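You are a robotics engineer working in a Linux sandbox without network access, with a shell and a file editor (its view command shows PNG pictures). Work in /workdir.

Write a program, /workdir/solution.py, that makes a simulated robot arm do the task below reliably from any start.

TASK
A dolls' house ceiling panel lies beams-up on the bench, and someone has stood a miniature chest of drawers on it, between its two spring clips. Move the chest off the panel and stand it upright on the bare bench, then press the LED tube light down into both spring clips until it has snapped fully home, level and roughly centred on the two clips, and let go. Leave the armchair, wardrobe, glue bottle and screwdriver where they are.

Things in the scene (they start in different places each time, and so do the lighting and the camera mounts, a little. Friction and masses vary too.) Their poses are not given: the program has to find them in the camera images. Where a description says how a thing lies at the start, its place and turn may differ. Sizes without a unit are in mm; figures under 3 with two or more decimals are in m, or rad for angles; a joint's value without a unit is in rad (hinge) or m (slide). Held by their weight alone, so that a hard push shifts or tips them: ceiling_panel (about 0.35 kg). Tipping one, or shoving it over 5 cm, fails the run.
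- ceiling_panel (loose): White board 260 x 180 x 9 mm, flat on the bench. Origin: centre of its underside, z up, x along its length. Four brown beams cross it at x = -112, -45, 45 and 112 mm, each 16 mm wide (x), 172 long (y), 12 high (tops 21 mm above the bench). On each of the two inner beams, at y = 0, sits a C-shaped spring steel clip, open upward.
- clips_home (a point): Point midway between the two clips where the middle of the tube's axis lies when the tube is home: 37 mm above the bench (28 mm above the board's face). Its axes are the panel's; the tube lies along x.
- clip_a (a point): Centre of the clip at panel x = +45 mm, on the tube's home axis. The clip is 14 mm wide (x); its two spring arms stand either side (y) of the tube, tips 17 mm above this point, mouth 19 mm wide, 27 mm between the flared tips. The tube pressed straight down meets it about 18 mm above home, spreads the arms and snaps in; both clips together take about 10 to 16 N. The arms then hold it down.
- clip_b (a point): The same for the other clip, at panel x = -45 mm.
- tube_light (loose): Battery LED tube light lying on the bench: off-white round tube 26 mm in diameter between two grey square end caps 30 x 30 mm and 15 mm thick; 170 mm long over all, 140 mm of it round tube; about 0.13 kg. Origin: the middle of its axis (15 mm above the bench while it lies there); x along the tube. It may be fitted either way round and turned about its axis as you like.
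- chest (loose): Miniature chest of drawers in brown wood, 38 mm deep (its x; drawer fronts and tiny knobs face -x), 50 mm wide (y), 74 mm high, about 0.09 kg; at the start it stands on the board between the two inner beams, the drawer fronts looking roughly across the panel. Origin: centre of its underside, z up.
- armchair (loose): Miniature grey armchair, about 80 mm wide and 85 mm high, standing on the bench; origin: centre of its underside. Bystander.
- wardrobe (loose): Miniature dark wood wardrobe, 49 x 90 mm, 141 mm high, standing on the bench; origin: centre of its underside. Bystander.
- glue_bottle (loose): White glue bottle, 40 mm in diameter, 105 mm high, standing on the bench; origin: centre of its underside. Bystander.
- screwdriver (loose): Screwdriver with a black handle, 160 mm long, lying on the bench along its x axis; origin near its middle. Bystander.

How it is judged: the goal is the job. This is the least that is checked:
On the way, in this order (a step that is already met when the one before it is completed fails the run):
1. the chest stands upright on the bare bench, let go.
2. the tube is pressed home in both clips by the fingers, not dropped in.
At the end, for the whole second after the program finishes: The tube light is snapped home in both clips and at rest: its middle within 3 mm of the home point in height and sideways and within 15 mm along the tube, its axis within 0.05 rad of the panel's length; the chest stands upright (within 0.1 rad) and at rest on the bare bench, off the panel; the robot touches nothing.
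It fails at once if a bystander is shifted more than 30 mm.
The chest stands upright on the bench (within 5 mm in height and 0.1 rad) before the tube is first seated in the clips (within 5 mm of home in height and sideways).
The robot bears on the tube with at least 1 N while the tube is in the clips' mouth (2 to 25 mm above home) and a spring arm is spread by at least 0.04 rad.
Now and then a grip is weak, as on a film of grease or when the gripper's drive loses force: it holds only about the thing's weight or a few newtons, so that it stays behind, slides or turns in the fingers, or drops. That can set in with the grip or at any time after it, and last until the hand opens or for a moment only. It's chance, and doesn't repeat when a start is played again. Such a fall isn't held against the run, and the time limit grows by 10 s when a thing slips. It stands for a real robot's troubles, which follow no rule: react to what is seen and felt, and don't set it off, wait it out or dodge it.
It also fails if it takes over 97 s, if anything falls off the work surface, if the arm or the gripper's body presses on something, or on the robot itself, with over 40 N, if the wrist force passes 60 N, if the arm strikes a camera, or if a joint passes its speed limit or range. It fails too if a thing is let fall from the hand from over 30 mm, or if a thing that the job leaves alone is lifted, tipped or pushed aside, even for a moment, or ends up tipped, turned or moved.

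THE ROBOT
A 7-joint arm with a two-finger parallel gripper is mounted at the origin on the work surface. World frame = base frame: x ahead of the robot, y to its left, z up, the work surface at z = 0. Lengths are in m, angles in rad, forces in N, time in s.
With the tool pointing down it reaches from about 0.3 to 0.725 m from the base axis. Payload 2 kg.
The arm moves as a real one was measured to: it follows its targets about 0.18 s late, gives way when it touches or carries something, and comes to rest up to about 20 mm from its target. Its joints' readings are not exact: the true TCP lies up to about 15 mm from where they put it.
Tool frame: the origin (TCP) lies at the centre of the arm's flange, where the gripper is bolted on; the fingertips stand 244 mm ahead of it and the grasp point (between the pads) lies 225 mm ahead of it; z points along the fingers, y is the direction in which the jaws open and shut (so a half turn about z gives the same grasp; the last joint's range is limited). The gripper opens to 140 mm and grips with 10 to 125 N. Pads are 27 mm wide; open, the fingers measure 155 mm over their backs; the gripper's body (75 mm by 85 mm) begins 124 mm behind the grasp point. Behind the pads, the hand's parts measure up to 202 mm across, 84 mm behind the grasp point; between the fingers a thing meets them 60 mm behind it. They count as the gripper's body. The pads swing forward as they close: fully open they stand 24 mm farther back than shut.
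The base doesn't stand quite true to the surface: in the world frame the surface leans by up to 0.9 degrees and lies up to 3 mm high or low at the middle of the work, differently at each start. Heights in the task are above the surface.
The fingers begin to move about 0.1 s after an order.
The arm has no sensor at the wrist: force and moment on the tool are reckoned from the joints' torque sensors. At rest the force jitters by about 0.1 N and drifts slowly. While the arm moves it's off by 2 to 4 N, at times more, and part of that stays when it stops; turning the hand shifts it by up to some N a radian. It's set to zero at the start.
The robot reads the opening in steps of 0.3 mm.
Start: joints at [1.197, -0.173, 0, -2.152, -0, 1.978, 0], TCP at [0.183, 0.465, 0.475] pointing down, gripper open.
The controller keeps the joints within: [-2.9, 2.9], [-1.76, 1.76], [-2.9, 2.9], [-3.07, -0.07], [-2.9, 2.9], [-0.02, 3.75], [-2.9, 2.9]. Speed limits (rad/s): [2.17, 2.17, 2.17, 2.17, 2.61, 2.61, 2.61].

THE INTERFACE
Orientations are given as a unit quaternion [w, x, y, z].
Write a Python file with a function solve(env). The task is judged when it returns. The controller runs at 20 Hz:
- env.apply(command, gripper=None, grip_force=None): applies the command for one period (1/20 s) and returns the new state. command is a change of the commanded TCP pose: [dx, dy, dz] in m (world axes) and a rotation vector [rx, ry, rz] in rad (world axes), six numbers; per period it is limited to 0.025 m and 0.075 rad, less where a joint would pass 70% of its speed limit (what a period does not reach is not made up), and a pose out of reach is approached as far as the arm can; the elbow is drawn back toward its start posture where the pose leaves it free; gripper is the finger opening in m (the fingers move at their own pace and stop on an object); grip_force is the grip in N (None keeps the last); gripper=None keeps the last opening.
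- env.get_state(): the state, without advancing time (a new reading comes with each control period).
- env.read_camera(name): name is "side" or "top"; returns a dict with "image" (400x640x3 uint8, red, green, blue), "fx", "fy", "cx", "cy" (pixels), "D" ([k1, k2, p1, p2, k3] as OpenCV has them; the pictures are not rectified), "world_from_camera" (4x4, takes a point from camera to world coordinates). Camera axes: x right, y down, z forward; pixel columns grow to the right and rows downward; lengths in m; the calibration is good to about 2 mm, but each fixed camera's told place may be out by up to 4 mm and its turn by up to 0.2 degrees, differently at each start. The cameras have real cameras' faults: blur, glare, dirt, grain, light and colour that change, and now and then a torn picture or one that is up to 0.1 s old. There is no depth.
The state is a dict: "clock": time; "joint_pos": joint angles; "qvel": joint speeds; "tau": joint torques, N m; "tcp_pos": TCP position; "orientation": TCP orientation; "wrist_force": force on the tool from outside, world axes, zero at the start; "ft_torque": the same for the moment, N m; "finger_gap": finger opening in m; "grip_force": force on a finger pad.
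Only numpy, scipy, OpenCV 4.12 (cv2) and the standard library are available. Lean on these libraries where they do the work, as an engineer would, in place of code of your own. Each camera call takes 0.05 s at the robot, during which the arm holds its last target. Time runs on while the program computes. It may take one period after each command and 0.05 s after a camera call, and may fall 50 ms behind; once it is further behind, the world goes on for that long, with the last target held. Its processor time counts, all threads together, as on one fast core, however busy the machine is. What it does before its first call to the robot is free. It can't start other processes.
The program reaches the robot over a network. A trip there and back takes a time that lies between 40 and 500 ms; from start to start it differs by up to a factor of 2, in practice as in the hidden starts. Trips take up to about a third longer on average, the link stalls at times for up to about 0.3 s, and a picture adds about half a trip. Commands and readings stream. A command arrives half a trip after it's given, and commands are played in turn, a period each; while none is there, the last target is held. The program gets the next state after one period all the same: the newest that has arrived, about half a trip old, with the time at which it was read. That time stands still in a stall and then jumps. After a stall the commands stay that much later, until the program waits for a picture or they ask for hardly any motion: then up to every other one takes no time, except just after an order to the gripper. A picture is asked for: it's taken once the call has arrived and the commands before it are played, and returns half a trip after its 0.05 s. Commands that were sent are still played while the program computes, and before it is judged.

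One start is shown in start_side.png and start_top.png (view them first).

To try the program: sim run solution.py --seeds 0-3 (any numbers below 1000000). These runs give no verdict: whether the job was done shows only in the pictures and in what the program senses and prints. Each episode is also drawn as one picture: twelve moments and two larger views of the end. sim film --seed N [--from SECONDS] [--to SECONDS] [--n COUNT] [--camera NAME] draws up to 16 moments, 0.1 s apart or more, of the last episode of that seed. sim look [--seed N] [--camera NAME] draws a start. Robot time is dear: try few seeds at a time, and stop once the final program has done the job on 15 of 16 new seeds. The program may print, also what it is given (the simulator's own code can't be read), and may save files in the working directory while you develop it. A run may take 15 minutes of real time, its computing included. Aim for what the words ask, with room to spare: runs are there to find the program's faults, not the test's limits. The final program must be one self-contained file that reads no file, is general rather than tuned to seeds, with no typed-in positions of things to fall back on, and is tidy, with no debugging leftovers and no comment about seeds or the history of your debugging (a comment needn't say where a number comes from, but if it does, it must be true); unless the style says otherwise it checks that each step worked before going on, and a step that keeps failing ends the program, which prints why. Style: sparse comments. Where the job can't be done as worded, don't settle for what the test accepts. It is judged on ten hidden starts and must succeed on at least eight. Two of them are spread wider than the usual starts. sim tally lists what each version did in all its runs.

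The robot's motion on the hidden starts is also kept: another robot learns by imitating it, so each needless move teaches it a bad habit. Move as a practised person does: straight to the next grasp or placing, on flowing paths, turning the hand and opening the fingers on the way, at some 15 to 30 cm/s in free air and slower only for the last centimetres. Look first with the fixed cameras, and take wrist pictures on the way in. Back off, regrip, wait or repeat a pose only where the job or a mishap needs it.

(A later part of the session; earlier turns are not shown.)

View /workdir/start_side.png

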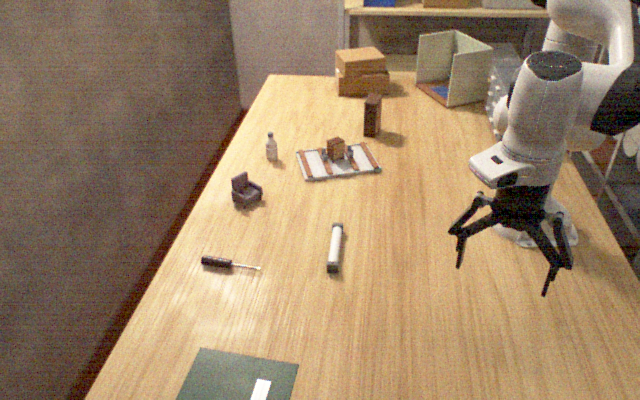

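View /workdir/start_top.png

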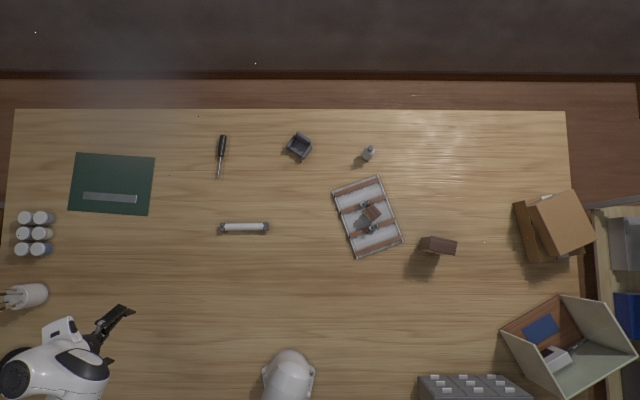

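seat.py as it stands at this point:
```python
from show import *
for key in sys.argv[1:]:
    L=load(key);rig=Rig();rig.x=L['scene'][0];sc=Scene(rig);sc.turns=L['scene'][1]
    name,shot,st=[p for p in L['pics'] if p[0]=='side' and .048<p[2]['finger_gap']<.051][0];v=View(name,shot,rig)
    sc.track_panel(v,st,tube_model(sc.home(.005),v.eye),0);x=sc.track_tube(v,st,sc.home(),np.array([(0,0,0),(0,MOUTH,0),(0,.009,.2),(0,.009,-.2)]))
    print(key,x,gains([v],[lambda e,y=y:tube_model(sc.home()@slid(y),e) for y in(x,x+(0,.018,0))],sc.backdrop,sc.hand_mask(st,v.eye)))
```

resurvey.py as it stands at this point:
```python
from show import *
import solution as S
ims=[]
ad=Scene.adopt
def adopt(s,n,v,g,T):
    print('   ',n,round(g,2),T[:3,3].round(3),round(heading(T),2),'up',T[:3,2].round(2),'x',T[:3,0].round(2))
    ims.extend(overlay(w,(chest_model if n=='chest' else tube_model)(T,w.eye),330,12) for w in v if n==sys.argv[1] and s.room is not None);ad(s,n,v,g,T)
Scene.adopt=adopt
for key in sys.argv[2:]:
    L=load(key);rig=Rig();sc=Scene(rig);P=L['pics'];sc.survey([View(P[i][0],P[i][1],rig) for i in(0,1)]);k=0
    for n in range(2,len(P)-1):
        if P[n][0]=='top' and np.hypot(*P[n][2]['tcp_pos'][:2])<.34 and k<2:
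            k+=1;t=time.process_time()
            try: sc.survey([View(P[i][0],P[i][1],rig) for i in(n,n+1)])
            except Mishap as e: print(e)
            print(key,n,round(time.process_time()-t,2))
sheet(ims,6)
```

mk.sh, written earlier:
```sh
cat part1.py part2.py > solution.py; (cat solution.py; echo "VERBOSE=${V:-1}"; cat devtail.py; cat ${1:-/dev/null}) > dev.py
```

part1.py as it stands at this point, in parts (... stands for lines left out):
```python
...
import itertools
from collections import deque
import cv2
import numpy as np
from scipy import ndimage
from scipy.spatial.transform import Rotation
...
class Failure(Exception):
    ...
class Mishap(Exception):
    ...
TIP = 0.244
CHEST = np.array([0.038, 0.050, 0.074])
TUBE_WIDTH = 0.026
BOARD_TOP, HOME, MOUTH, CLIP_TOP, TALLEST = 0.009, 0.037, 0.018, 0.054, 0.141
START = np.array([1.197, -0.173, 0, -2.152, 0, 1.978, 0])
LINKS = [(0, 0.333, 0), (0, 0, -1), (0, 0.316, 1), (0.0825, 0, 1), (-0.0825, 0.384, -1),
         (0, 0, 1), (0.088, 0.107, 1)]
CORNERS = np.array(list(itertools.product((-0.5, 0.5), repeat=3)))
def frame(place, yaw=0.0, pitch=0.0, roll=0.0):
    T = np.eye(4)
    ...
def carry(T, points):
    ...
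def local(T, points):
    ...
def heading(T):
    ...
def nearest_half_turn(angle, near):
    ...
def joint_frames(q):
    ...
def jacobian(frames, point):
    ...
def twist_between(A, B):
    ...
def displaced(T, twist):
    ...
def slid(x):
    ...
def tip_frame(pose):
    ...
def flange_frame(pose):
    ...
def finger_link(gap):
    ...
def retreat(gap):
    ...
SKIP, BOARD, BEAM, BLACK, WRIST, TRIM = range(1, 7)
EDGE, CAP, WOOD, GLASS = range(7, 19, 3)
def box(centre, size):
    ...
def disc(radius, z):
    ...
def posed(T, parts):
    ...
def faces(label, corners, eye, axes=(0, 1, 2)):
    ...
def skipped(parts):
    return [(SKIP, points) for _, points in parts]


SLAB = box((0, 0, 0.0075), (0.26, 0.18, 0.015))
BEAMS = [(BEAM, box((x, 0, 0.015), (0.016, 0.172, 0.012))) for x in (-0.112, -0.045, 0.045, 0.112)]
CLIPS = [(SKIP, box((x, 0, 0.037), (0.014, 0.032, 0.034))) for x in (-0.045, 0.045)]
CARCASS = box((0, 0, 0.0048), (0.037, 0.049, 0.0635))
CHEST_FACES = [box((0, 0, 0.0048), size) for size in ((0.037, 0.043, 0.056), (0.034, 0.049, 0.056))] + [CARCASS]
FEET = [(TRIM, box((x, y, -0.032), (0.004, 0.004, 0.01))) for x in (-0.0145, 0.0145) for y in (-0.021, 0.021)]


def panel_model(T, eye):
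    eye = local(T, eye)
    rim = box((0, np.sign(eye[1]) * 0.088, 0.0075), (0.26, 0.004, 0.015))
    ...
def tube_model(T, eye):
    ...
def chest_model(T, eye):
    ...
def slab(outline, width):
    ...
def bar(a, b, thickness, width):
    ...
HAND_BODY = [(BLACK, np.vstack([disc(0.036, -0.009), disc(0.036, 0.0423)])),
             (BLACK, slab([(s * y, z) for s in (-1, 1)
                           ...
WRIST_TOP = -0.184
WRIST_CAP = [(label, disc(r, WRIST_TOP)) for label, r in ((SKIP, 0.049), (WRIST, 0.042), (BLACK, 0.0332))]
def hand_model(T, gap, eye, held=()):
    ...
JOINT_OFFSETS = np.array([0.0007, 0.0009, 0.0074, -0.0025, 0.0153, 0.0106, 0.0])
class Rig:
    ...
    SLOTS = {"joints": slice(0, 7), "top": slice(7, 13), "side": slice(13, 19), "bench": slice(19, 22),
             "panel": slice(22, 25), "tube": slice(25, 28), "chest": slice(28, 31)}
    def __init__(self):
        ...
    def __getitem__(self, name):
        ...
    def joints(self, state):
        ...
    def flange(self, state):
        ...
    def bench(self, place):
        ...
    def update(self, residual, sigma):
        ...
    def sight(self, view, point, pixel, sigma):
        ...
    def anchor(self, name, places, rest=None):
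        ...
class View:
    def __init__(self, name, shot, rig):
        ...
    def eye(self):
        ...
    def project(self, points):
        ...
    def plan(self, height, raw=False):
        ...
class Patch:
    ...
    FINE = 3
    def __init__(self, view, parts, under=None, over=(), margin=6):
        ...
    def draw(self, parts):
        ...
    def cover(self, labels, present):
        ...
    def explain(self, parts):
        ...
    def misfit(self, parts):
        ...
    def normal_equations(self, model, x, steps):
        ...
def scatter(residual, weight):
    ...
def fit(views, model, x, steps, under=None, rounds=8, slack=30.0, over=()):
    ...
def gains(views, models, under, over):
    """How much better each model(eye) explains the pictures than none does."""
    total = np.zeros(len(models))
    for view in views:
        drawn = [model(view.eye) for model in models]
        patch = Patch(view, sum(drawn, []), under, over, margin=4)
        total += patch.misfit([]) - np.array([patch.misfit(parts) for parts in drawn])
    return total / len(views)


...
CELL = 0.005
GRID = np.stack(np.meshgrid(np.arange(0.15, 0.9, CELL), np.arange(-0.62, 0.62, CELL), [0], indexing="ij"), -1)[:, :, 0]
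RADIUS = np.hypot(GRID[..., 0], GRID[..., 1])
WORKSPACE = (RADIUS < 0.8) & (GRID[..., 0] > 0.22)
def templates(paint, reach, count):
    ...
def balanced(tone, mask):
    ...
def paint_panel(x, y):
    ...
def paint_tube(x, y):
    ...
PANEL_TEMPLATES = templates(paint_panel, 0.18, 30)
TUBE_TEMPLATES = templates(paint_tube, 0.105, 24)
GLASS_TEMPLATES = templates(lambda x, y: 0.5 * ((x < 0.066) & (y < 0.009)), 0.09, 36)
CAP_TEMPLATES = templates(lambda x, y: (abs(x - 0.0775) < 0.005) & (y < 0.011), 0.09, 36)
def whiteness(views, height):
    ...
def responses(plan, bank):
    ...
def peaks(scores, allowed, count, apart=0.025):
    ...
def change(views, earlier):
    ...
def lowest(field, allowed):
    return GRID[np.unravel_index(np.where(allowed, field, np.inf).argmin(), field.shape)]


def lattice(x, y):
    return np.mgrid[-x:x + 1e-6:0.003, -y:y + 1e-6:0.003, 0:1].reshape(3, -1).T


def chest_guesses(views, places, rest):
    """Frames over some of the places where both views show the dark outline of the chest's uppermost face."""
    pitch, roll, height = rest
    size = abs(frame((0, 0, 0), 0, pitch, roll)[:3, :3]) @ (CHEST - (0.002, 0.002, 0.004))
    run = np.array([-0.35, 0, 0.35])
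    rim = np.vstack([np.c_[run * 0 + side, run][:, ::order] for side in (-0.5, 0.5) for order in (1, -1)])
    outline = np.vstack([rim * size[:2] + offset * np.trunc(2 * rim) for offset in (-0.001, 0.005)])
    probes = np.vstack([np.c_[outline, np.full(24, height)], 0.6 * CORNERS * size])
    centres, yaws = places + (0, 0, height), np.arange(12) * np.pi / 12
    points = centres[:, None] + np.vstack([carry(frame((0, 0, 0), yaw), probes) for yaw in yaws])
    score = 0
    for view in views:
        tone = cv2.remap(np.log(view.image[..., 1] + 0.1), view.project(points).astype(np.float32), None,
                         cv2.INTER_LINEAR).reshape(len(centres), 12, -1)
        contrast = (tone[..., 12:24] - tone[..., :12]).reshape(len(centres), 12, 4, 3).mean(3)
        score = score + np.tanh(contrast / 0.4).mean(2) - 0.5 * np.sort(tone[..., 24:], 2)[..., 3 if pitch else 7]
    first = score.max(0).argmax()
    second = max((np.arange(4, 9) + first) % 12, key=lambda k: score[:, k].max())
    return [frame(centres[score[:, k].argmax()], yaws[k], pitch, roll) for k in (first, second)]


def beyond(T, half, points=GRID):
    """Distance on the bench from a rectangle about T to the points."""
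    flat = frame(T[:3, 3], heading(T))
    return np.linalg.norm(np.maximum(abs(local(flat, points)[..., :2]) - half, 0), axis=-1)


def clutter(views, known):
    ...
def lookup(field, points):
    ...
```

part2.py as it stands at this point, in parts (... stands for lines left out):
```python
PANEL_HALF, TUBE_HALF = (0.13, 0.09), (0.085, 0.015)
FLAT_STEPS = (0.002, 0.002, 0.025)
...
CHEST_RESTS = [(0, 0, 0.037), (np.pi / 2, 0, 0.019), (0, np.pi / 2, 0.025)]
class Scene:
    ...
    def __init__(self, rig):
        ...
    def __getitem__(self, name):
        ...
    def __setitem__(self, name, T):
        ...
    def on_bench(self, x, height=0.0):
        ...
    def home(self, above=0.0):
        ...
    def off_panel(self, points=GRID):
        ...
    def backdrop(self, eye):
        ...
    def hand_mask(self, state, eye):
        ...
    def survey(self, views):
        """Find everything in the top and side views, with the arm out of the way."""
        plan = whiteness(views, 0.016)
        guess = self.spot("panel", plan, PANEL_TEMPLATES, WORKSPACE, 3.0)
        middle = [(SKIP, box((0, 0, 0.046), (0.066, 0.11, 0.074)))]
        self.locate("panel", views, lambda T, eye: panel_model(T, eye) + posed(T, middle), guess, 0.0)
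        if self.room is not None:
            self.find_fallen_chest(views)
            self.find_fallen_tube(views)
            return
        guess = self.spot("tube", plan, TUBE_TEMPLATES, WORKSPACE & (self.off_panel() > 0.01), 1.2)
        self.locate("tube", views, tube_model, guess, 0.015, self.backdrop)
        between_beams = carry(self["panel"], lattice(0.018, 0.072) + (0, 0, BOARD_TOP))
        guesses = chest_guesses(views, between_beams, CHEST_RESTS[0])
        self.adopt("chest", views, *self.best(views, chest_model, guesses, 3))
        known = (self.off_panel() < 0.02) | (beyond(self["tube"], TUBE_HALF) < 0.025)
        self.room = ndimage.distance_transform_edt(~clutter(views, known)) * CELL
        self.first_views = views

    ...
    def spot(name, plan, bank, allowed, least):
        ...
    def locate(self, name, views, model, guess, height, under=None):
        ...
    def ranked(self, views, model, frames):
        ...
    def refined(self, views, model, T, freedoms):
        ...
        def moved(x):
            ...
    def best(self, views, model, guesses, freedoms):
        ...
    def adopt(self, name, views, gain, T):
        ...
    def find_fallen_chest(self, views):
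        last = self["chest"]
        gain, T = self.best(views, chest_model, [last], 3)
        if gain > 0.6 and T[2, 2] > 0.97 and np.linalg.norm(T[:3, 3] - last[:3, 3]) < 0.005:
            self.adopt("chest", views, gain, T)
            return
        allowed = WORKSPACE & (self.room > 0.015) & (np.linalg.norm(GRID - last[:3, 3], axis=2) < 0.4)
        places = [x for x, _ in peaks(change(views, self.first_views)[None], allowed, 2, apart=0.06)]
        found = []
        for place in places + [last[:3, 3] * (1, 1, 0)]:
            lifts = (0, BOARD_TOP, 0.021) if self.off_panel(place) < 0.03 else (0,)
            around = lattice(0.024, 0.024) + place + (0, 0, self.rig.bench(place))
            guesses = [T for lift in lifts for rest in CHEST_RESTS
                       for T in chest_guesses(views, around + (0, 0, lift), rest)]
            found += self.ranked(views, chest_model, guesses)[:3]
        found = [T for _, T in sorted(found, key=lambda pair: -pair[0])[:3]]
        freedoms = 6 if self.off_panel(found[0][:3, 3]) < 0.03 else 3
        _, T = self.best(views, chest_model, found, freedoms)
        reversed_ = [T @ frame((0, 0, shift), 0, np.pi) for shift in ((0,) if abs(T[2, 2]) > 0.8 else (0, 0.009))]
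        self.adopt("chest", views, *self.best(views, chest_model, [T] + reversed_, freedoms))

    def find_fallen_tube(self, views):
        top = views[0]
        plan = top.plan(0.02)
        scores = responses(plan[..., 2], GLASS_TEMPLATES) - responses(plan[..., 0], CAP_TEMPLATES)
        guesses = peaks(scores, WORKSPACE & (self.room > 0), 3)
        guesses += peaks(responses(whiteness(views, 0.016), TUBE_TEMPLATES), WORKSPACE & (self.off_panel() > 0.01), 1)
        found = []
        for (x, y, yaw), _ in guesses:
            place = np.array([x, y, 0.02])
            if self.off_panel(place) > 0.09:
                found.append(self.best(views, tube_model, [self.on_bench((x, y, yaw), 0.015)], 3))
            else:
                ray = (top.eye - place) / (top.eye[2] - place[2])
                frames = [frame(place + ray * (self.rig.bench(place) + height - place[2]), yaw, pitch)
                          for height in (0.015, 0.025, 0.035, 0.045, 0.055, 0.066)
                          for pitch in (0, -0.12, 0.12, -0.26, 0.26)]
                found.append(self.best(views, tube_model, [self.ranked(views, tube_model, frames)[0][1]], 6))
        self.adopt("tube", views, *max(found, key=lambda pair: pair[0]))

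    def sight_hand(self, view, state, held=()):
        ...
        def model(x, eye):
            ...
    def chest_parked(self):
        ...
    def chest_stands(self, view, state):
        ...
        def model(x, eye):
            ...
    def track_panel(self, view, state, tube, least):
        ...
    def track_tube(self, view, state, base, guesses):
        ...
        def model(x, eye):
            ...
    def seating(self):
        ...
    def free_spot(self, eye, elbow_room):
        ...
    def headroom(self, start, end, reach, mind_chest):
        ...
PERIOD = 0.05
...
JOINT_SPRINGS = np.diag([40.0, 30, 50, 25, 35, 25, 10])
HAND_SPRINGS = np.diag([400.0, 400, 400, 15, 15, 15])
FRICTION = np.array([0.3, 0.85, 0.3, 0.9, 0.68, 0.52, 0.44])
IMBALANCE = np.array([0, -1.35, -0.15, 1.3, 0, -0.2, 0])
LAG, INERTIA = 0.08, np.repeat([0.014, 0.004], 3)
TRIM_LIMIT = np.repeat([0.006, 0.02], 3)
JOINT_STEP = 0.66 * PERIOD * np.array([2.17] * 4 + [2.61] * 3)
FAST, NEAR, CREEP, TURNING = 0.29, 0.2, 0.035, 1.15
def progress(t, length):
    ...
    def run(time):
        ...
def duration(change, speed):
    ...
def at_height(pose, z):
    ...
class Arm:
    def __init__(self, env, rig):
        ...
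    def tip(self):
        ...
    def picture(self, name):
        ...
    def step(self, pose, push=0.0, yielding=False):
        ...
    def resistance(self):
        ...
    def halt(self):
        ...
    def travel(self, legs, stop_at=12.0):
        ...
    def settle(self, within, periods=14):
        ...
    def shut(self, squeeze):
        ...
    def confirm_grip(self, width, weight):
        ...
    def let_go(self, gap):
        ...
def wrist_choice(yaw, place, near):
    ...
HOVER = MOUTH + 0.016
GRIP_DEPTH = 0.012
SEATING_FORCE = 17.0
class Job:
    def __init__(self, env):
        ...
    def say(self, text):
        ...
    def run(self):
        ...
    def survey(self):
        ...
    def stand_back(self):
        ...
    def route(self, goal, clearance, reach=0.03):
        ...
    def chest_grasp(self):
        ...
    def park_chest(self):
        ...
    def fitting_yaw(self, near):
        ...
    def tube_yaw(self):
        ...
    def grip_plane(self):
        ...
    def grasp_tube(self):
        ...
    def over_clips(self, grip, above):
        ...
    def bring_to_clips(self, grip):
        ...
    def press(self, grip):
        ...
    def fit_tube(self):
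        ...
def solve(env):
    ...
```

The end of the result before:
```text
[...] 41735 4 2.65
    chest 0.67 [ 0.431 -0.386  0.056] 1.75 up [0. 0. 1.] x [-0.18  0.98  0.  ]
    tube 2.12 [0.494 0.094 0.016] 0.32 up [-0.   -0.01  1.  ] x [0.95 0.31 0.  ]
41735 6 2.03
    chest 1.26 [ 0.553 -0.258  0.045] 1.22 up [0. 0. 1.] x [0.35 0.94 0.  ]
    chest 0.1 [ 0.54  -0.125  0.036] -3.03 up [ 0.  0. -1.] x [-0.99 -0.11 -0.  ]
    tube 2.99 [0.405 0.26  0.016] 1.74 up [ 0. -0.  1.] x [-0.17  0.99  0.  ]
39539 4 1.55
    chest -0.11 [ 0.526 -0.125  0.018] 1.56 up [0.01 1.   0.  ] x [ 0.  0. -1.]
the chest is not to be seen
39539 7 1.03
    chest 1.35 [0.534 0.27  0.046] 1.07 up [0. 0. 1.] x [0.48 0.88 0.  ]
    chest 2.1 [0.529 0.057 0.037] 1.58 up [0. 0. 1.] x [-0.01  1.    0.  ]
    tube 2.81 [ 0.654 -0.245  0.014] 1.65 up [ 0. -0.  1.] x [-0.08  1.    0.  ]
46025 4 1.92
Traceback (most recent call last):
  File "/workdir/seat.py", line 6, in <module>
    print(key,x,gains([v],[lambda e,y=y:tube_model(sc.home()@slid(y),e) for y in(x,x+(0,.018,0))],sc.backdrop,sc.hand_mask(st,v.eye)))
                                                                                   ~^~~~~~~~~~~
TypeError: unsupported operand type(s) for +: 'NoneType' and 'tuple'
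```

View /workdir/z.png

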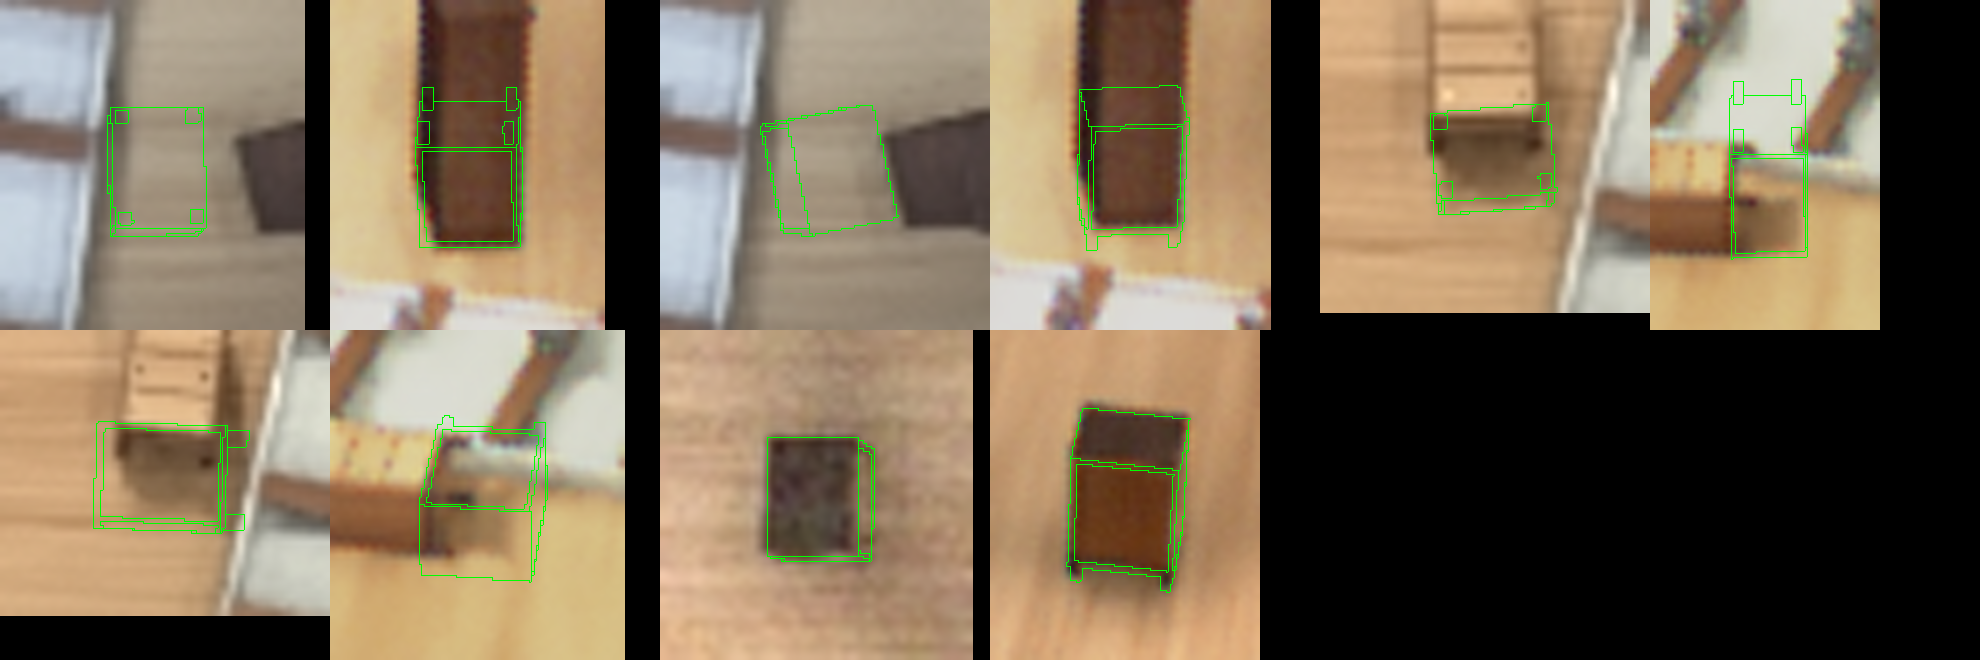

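```bash
cd /workdir; python3 - <<'E'
s=open('part1.py').read()
def rep(a,b):
    global s
    assert a in s,a
    s=s.replace(a,b)
a=s.index("def chest_guesses");b=s.index("def beyond(")
s=s[:a]+'''def chest_guesses(views, places, rest):
    """Two (score, frame) pairs over the places, where both views show the dark outline of the uppermost face."""
    pitch, roll, height = rest
    size = abs(frame((0, 0, 0), 0, pitch, roll)[:3, :3]) @ np.ptp(CARCASS, axis=0)
    run = np.linspace(-0.36, 0.36, 4)
    rim = np.vstack([np.c_[run * 0 + side, run][:, ::order] for side in (-0.5, 0.5) for order in (1, -1)])
    outline = np.vstack([rim * size[:2] + offset * np.trunc(2 * rim) for offset in (-0.0012, 0.0045)])
    probes = np.vstack([np.c_[outline, np.full(32, height)], 0.6 * CORNERS * size])
    centres, yaws = places + (0, 0, height), np.arange(18) * np.pi / 18
    middle = centres.mean(0)
    points = np.vstack([carry(frame(middle, yaw), probes) for yaw in yaws])
    score = 0
    for view in views:
        uv = view.project(centres).astype(np.float32)[:, None] + np.float32(view.project(points) - view.project(middle))
        tone = cv2.remap(np.log(view.image[..., 1] + 0.1), uv, None, cv2.INTER_LINEAR).reshape(len(centres), 18, -1)
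        edges = np.tanh((tone[..., 16:32] - tone[..., :16]) / 0.2).reshape(len(centres), 18, 4, 4).mean(3)
        score = score + edges.mean(2) + 0.5 * edges.min(2) * (view.name == "top") - 0.5 * tone[..., 32:].mean(2)
    first = score.max(0).argmax()
    second = max((np.arange(6, 13) + first) % 18, key=lambda k: score[:, k].max())
    return [(score[:, k].max(), frame(centres[score[:, k].argmax()], yaws[k], pitch, roll)) for k in (first, second)]


'''+s[b:]
rep('''    """How much better each model(eye) explains the pictures than none does."""
    total = np.zeros(len(models))
''','''    """How much better each model(eye) explains the pictures than none does; the worse view counts more."""
    found = []
''')
rep('''        total += patch.misfit([]) - np.array([patch.misfit(parts) for parts in drawn])
    return total / len(views)''','''        found.append(patch.misfit([]) - np.array([patch.misfit(parts) for parts in drawn]))
    return (np.mean(found, 0) + np.min(found, 0)) / 2''')
open('part1.py','w').write(s)
s=open('part2.py').read()
rep("guesses = chest_guesses(views, between_beams, CHEST_RESTS[0])","guesses = [T for _, T in chest_guesses(views, between_beams, CHEST_RESTS[0])]")
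a=s.index("        allowed = WORKSPACE & (self.room > 0.015)");b=s.index("    def find_fallen_tube")
s=s[:a]+'''        allowed = WORKSPACE & (self.room > 0.015) & (np.linalg.norm(GRID - last[:3, 3], axis=2) < 0.45)
        places = [x * (1, 1, 0) for x, _ in peaks(change(views, self.first_views)[None], allowed, 3, apart=0.06)]
        guesses = []
        for place in places + [last[:3, 3] * (1, 1, 0)]:
            around = lattice(0.042, 0.042) + place + (0, 0, self.rig.bench(place))
            around = around[lookup(self.room, around) > 0.01]
            for lift, rest in itertools.product((0.004, 0.018) if self.off_panel(place) < 0.03 else (0,), CHEST_RESTS):
                guesses += chest_guesses(views, around + (0, 0, lift), rest)
        found = []
        for _, T in sorted(guesses, key=lambda pair: -pair[0])[:5]:
            # The outline does not tell which end has the feet.
            ends = [T @ frame((0, 0, 0), 0, turn) for turn in (0, np.pi)]
            if abs(T[2, 2]) < 0.5:
                ends = [end @ frame((0, 0, -0.0048)) for end in ends]
            found += [self.ranked(views, chest_model, [end])[0] for end in ends]
        found = [T for _, T in sorted(found, key=lambda pair: -pair[0])[:3]]
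        freedoms = 6 if self.off_panel(found[0][:3, 3]) < 0.03 else 3
        self.adopt("chest", views, *self.best(views, chest_model, found, freedoms))

'''+s[b:]
open('part2.py','w').write(s)
E
sh mk.sh; sed -i "s/<.051\]/<.051 and p[2]['clock']>9]/" seat.py
export OMP_NUM_THREADS=1; python3 seat.py 46025 40962 42137 41393 42585; python3 off.py | cut -d']' -f3- ; python3 resurvey.py chest 41735 39539 46025
```

View /workdir/z.png

```text
46025 [-0.0029  0.0007 -0.0145] [ 0.5223 -0.1358]
40962 [-0.0056 -0.002  -0.0189] [ 0.2963 -0.1893]
42137 [ 0.0056  0.0004 -0.0179] [ 0.5717 -0.23  ]
41393 [-0.0008  0.0003 -0.0099] [ 0.5563 -0.058 ]
42585 [ 0.     -0.0004  0.0164] [ 0.6349 -0.0191]
 [-0.0025  0.0291  0.046 ] -0.98 [10.5, 6.4] [1.24 0.09] 0.58
 [-0.0025  0.0292  0.046 ] -0.98 [10.5, 6.4] [ 1.21 -0.06] 0.65
 [-0.0026  0.0291  0.046 ] -0.98 [10.5, 6.4] [1.23 0.15] 0.6
 [0.0032 0.0059 0.046 ] -1.48 [11.1, 5.2] [1.5  0.68] 0.56
 [0.0031 0.0059 0.046 ] -1.48 [11.1, 5.3] [1.5  0.69] 0.59
 [0.0032 0.0059 0.046 ] -1.48 [11.1, 5.3] [1.49 0.68] 0.56
 [ 0.0042 -0.0065  0.046 ] -0.16 [12.7, 5.0] [1.66 0.31] 0.55
 [ 0.0041 -0.0065  0.046 ] -0.16 [12.7, 5.0] [1.62 0.29] 0.52
 [ 0.0041 -0.0066  0.046 ] -0.16 [12.7, 5.0] [1.61 0.3 ] 0.51
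 [-0.0041  0.0195  0.046 ] 1.43 [10.0, 6.0] [0.87 0.16] 0.58
 [-0.0035  0.0193  0.046 ] 1.43 [10.0, 6.1] [0.98 0.25] 0.62
 [-0.0036  0.0195  0.046 ] 1.43 [10.0, 6.1] [0.87 0.27] 0.76
 [0.0025 0.0024 0.046 ] -0.03 [13.2, 6.1] [1.51 0.05] 0.66
 [0.002  0.0023 0.046 ] -0.04 [13.2, 6.0] [1.65 0.06] 0.65
 [0.0022 0.0022 0.046 ] -0.04 [13.2, 6.1] [1.61 0.05] 0.68
 [-0.0007  0.0235  0.046 ] -0.09 [11.4, 5.0] [1.11 0.33] 0.56
 [-0.0008  0.0237  0.046 ] -0.09 [11.4, 5.3] [1.07 0.31] 0.51
 [-0.0008  0.0236  0.046 ] -0.09 [11.3, 4.9] [1.09 0.33] 0.54
 [-0.0017 -0.0032  0.046 ] -0.17 [11.4, 7.1] [ 1.31 -0.09] 0.71
 [-0.0019 -0.0032  0.046 ] -0.17 [11.4, 7.1] [ 1.26 -0.09] 0.69
 [-0.0021 -0.0033  0.046 ] -0.17 [11.4, 7.1] [ 1.23 -0.07] 0.73
 [-0.0059  0.0442  0.046 ] -1.49 [10.4, 6.7] [1.28 0.22] 0.68
 [-0.0059  0.0442  0.046 ] -1.49 [10.3, 6.6] [1.39 0.57] 0.69
 [-0.0059  0.0442  0.046 ] -1.49 [10.4, 6.7] [1.28 0.54] 0.62
 [-0.0063 -0.0092  0.046 ] -0.42 [11.4, 6.8] [ 1.31 -0.09] 0.6
 [-0.0063 -0.0094  0.046 ] -0.42 [11.5, 6.7] [ 1.24 -0.1 ] 0.62
 [-0.0064 -0.0093  0.046 ] -0.41 [11.5, 6.8] [ 1.27 -0.12] 0.62
 [0.0072 0.0136 0.046 ] 0.04 [10.9, 6.3] [1.83 0.37] 0.61
 [0.0078 0.0132 0.046 ] 0.08 [10.5, 6.0] [1.89 0.25] 0.57
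 [0.0074 0.0133 0.046 ] 0.06 [10.9, 6.4] [1.91 0.39] 0.59
 [0.0027 0.0284 0.046 ] 0.11 [8.4, 3.1] [0.88 0.21] 0.73
 [0.003  0.0285 0.046 ] 0.11 [8.1, 3.0] [ 0.92 -0.05] 0.75
 [0.0029 0.028  0.046 ] 0.11 [9.1, 2.8] [0.76 0.23] 0.82
 [0.0023 0.0362 0.046 ] -1.3 [11.7, 7.4] [1.39 0.17] 0.59
 [0.0023 0.0361 0.046 ] -1.3 [11.7, 7.3] [1.41 0.19] 0.59
 [0.0023 0.0361 0.046 ] -1.3 [11.7, 7.4] [1.45 0.16] 0.5
    chest 1.09 [ 0.411 -0.286  0.045] 1.33 up [0. 0. 1.] x [0.24 0.97 0.  ]
    chest 0.1 [ 0.424 -0.027  0.019] 1.58 up [-0.01  1.    0.  ] x [-0.  0. -1.]
    tube 2.08 [0.494 0.094 0.016] 0.32 up [-0.   -0.01  1.  ] x [0.95 0.31 0.  ]
41735 4 1.96
    chest 0.35 [ 0.424 -0.029  0.019] 1.58 up [-0.01  1.    0.  ] x [-0.  0. -1.]
    tube 2.07 [0.494 0.094 0.016] 0.32 up [-0.   -0.01  1.  ] x [0.95 0.31 0.  ]
41735 6 1.56
    chest 1.23 [ 0.553 -0.259  0.045] 1.2 up [0. 0. 1.] x [0.37 0.93 0.  ]
    chest -0.15 [ 0.54  -0.127  0.024] -0.05 up [-0.05 -1.   -0.  ] x [ 1.   -0.05 -0.  ]
the chest is not to be seen
39539 4 1.18
    chest -0.23 [ 0.529 -0.122  0.024] -0.13 up [-0.13 -0.99 -0.  ] x [ 0.99 -0.13 -0.  ]
the chest is not to be seen
39539 7 1.16
    chest 1.29 [0.535 0.27  0.046] 1.06 up [0. 0. 1.] x [0.48 0.87 0.  ]
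    chest 1.88 [0.529 0.057 0.037] 1.58 up [0. 0. 1.] x [-0.01  1.    0.  ]
    tube 2.73 [ 0.652 -0.242  0.014] 1.65 up [ 0. -0.  1.] x [-0.08  1.    0.  ]
46025 4 2.17
```

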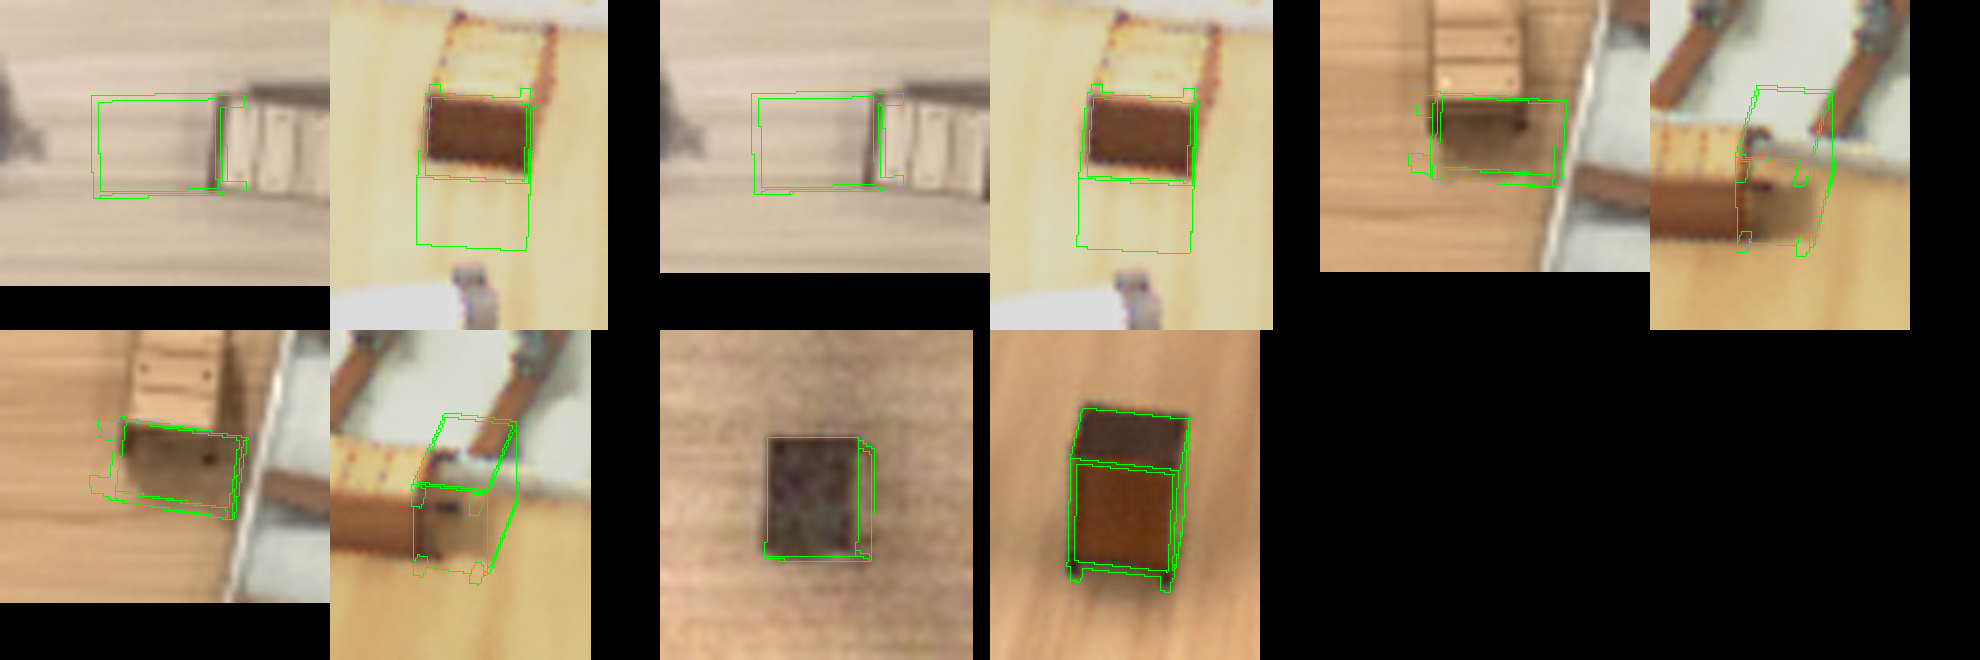

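```bash
cd /workdir; python3 - <<'E'
s=open('part1.py').read()
a=s.index("def chest_guesses");b=s.index("def beyond(")
s=s[:a]+'''BOX_EDGES = np.array([pair for pair in itertools.combinations(CORNERS, 2) if abs(pair[0] - pair[1]).sum() == 1])


def chest_guesses(views, places, rest):
    """Two (score, frame) pairs over the places, where both views show the edges of the chest's carcass."""
    pitch, roll, height = rest
    centres, yaws = places + (0, 0, height), np.arange(18) * np.pi / 18
    middle, score = centres.mean(0), np.zeros((len(centres), len(yaws)))
    for view in views:
        tone = np.log(view.image[..., 1] + 0.1)
        shifts = np.float32(view.project(centres) - view.project(middle))
        for k, yaw in enumerate(yaws):
            T = frame(middle, yaw, pitch, roll)
            seen = (np.trunc(BOX_EDGES.sum(1)) * local(T, view.eye) > np.ptp(CARCASS, axis=0) / 2).any(1)
            ends = view.project(carry(T, BOX_EDGES[seen] * np.ptp(CARCASS, axis=0) + (0, 0, 0 if pitch or roll else RISE)))
            span = ends[:, 1] - ends[:, 0]
            length = np.linalg.norm(span, axis=1)
            normal = span[:, ::-1] * (1, -1) / (length[:, None] + 1e-6)
            probes = (ends[:, 0] + np.array([0.2, 0.4, 0.6, 0.8])[:, None, None, None] * span
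                      + np.array([-1.4, 0, 1.4])[:, None, None] * normal)
            tones = cv2.remap(tone, shifts[:, None] + np.float32(probes.reshape(-1, 2)), None, cv2.INTER_LINEAR)
            left, on, right = tones.reshape(len(centres), 4, 3, -1).transpose(2, 1, 0, 3)
            contrast = np.maximum(abs(np.tanh((left - right) / 0.3).mean(0)),
                                  np.tanh((left + right - 2 * on) / 0.3).mean(0))
            score[:, k] += contrast @ length / length.sum()
    first = score.max(0).argmax()
    second = max((np.arange(6, 13) + first) % 18, key=lambda k: score[:, k].max())
    return [(score[:, k].max(), frame(centres[score[:, k].argmax()], yaws[k], pitch, roll)) for k in (first, second)]


'''+s[b:]
s=s.replace('''CARCASS = box((0, 0, 0.0048),''','''RISE = 0.0048
CARCASS = box((0, 0, RISE),''').replace("box((0, 0, 0.0048), size)","box((0, 0, RISE), size)")
open('part1.py','w').write(s)
s=open('part2.py').read()
s=s.replace("(0, 0, -0.0048)","(0, 0, -RISE)")
open('part2.py','w').write(s)
E
sh mk.sh; export OMP_NUM_THREADS=1; python3 off.py | cut -d']' -f3- ; python3 resurvey.py chest 41735 39539 46025
```

View /workdir/z.png

```text
 [-0.0025  0.0291  0.046 ] -0.98 [10.5, 6.4] [1.28 0.2 ] 0.83
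 [-0.0025  0.0292  0.046 ] -0.98 [10.5, 6.4] [1.32 0.19] 0.83
 [-0.0025  0.0291  0.046 ] -0.98 [10.5, 6.4] [1.28 0.19] 0.59
 [0.0032 0.0059 0.046 ] -1.48 [11.1, 5.2] [1.44 0.59] 0.58
 [0.0031 0.0059 0.046 ] -1.48 [11.1, 5.3] [1.5  0.65] 0.54
 [0.0032 0.0059 0.046 ] -1.48 [11.1, 5.3] [1.49 0.67] 0.52
 [ 0.0048 -0.0068  0.046 ] -0.16 [12.7, 5.0] [1.53 0.25] 0.54
 [ 0.0049 -0.0068  0.046 ] -0.15 [12.7, 5.0] [1.53 0.21] 0.55
 [ 0.0054 -0.0071  0.046 ] -0.15 [12.7, 5.0] [1.47 0.24] 0.5
 [-0.0039  0.019   0.046 ] 1.44 [10.0, 6.0] [ 0.9  -0.14] 0.51
 [-0.0035  0.0194  0.046 ] 1.42 [10.0, 6.1] [1.01 0.23] 0.55
 [-0.0035  0.0197  0.046 ] 1.42 [10.0, 6.1] [0.91 0.3 ] 0.54
 [0.002  0.0019 0.046 ] -0.02 [13.2, 6.1] [1.65 0.48] 0.65
 [0.0019 0.0023 0.046 ] -0.03 [13.2, 6.0] [1.62 0.47] 0.62
 [0.0023 0.0022 0.046 ] -0.04 [13.2, 6.1] [1.6  0.42] 0.6
 [-0.0005  0.0235  0.046 ] -0.09 [11.4, 5.0] [1.14 0.34] 0.63
 [-0.0008  0.024   0.046 ] -0.1 [11.4, 5.3] [1.15 0.33] 0.55
 [-0.0006  0.0239  0.046 ] -0.08 [11.3, 4.9] [1.12 0.35] 0.56
 [-0.0017 -0.0032  0.046 ] -0.17 [11.4, 7.1] [1.23 0.34] 0.57
 [-0.0019 -0.0032  0.046 ] -0.17 [11.4, 7.1] [1.19 0.34] 0.56
 [-0.0021 -0.0033  0.046 ] -0.17 [11.4, 7.1] [1.16 0.36] 0.58
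 [-0.0057  0.0441  0.046 ] -1.49 [10.4, 6.7] [1.32 0.52] 0.51
 [-0.0061  0.044   0.046 ] -1.49 [10.3, 6.6] [1.35 0.51] 0.5
 [-0.0061  0.044   0.046 ] -1.49 [10.4, 6.7] [1.34 0.51] 0.48
 [-0.0063 -0.0091  0.046 ] -0.41 [11.4, 6.8] [1.31 0.33] 0.52
 [-0.0062 -0.0094  0.046 ] -0.41 [11.5, 6.7] [1.26 0.38] 0.5
 [-0.0062 -0.0093  0.046 ] -0.4 [11.5, 6.8] [1.25 0.35] 0.53
 [0.0072 0.0133 0.046 ] 0.04 [10.9, 6.3] [1.8  0.47] 0.57
 [0.0066 0.013  0.046 ] 0.01 [10.5, 6.0] [2.04 0.49] 0.55
 [0.0066 0.013  0.046 ] 0.0 [10.9, 6.4] [2.13 0.55] 0.54
 [0.0026 0.0282 0.046 ] 0.11 [8.4, 3.1] [0.87 0.21] 0.62
 [0.0026 0.0284 0.046 ] 0.11 [8.1, 3.0] [0.91 0.19] 0.61
 [0.0027 0.0279 0.046 ] 0.08 [9.1, 2.8] [0.74 0.22] 0.6
 [0.0023 0.0362 0.046 ] -1.3 [11.7, 7.4] [1.47 0.19] 0.48
 [0.0023 0.0361 0.046 ] -1.3 [11.7, 7.3] [1.44 0.2 ] 0.46
 [0.0023 0.0361 0.046 ] -1.3 [11.7, 7.4] [1.52 0.24] 0.46
    chest 1.14 [ 0.411 -0.286  0.045] 1.33 up [0. 0. 1.] x [0.24 0.97 0.  ]
    chest 1.37 [ 0.42  -0.086  0.019] 1.46 up [0.11 0.99 0.  ] x [ 0.  0. -1.]
    tube 2.08 [0.494 0.094 0.016] 0.32 up [-0.   -0.01  1.  ] x [0.95 0.31 0.  ]
41735 4 2.44
    chest 1.47 [ 0.42  -0.087  0.018] 2.09 up [0.12 0.99 0.  ] x [-0.  0. -1.]
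    tube 2.08 [0.494 0.094 0.016] 0.32 up [-0.   -0.01  1.  ] x [0.95 0.31 0.  ]
41735 6 2.1
    chest 1.16 [ 0.553 -0.259  0.045] 1.2 up [0. 0. 1.] x [0.37 0.93 0.  ]
    chest 1.15 [ 0.582 -0.121  0.018] 0.04 up [1.   0.04 0.  ] x [ 0.  0. -1.]
    tube 2.89 [0.405 0.26  0.016] 1.74 up [ 0. -0.  1.] x [-0.17  0.99  0.  ]
39539 4 2.42
    chest 1.2 [ 0.572 -0.126  0.018] -0.06 up [ 0.99 -0.1  -0.  ] x [ 0. -0.  1.]
    tube 2.91 [0.405 0.26  0.016] 1.74 up [ 0. -0.  1.] x [-0.17  0.99  0.  ]
39539 7 1.84
    chest 1.28 [0.534 0.27  0.046] 1.07 up [0. 0. 1.] x [0.48 0.88 0.  ]
    chest 1.86 [0.529 0.057 0.037] 1.58 up [0. 0. 1.] x [-0.01  1.    0.  ]
    tube 2.73 [ 0.652 -0.242  0.014] 1.65 up [ 0. -0.  1.] x [-0.08  1.    0.  ]
46025 4 3.06
```

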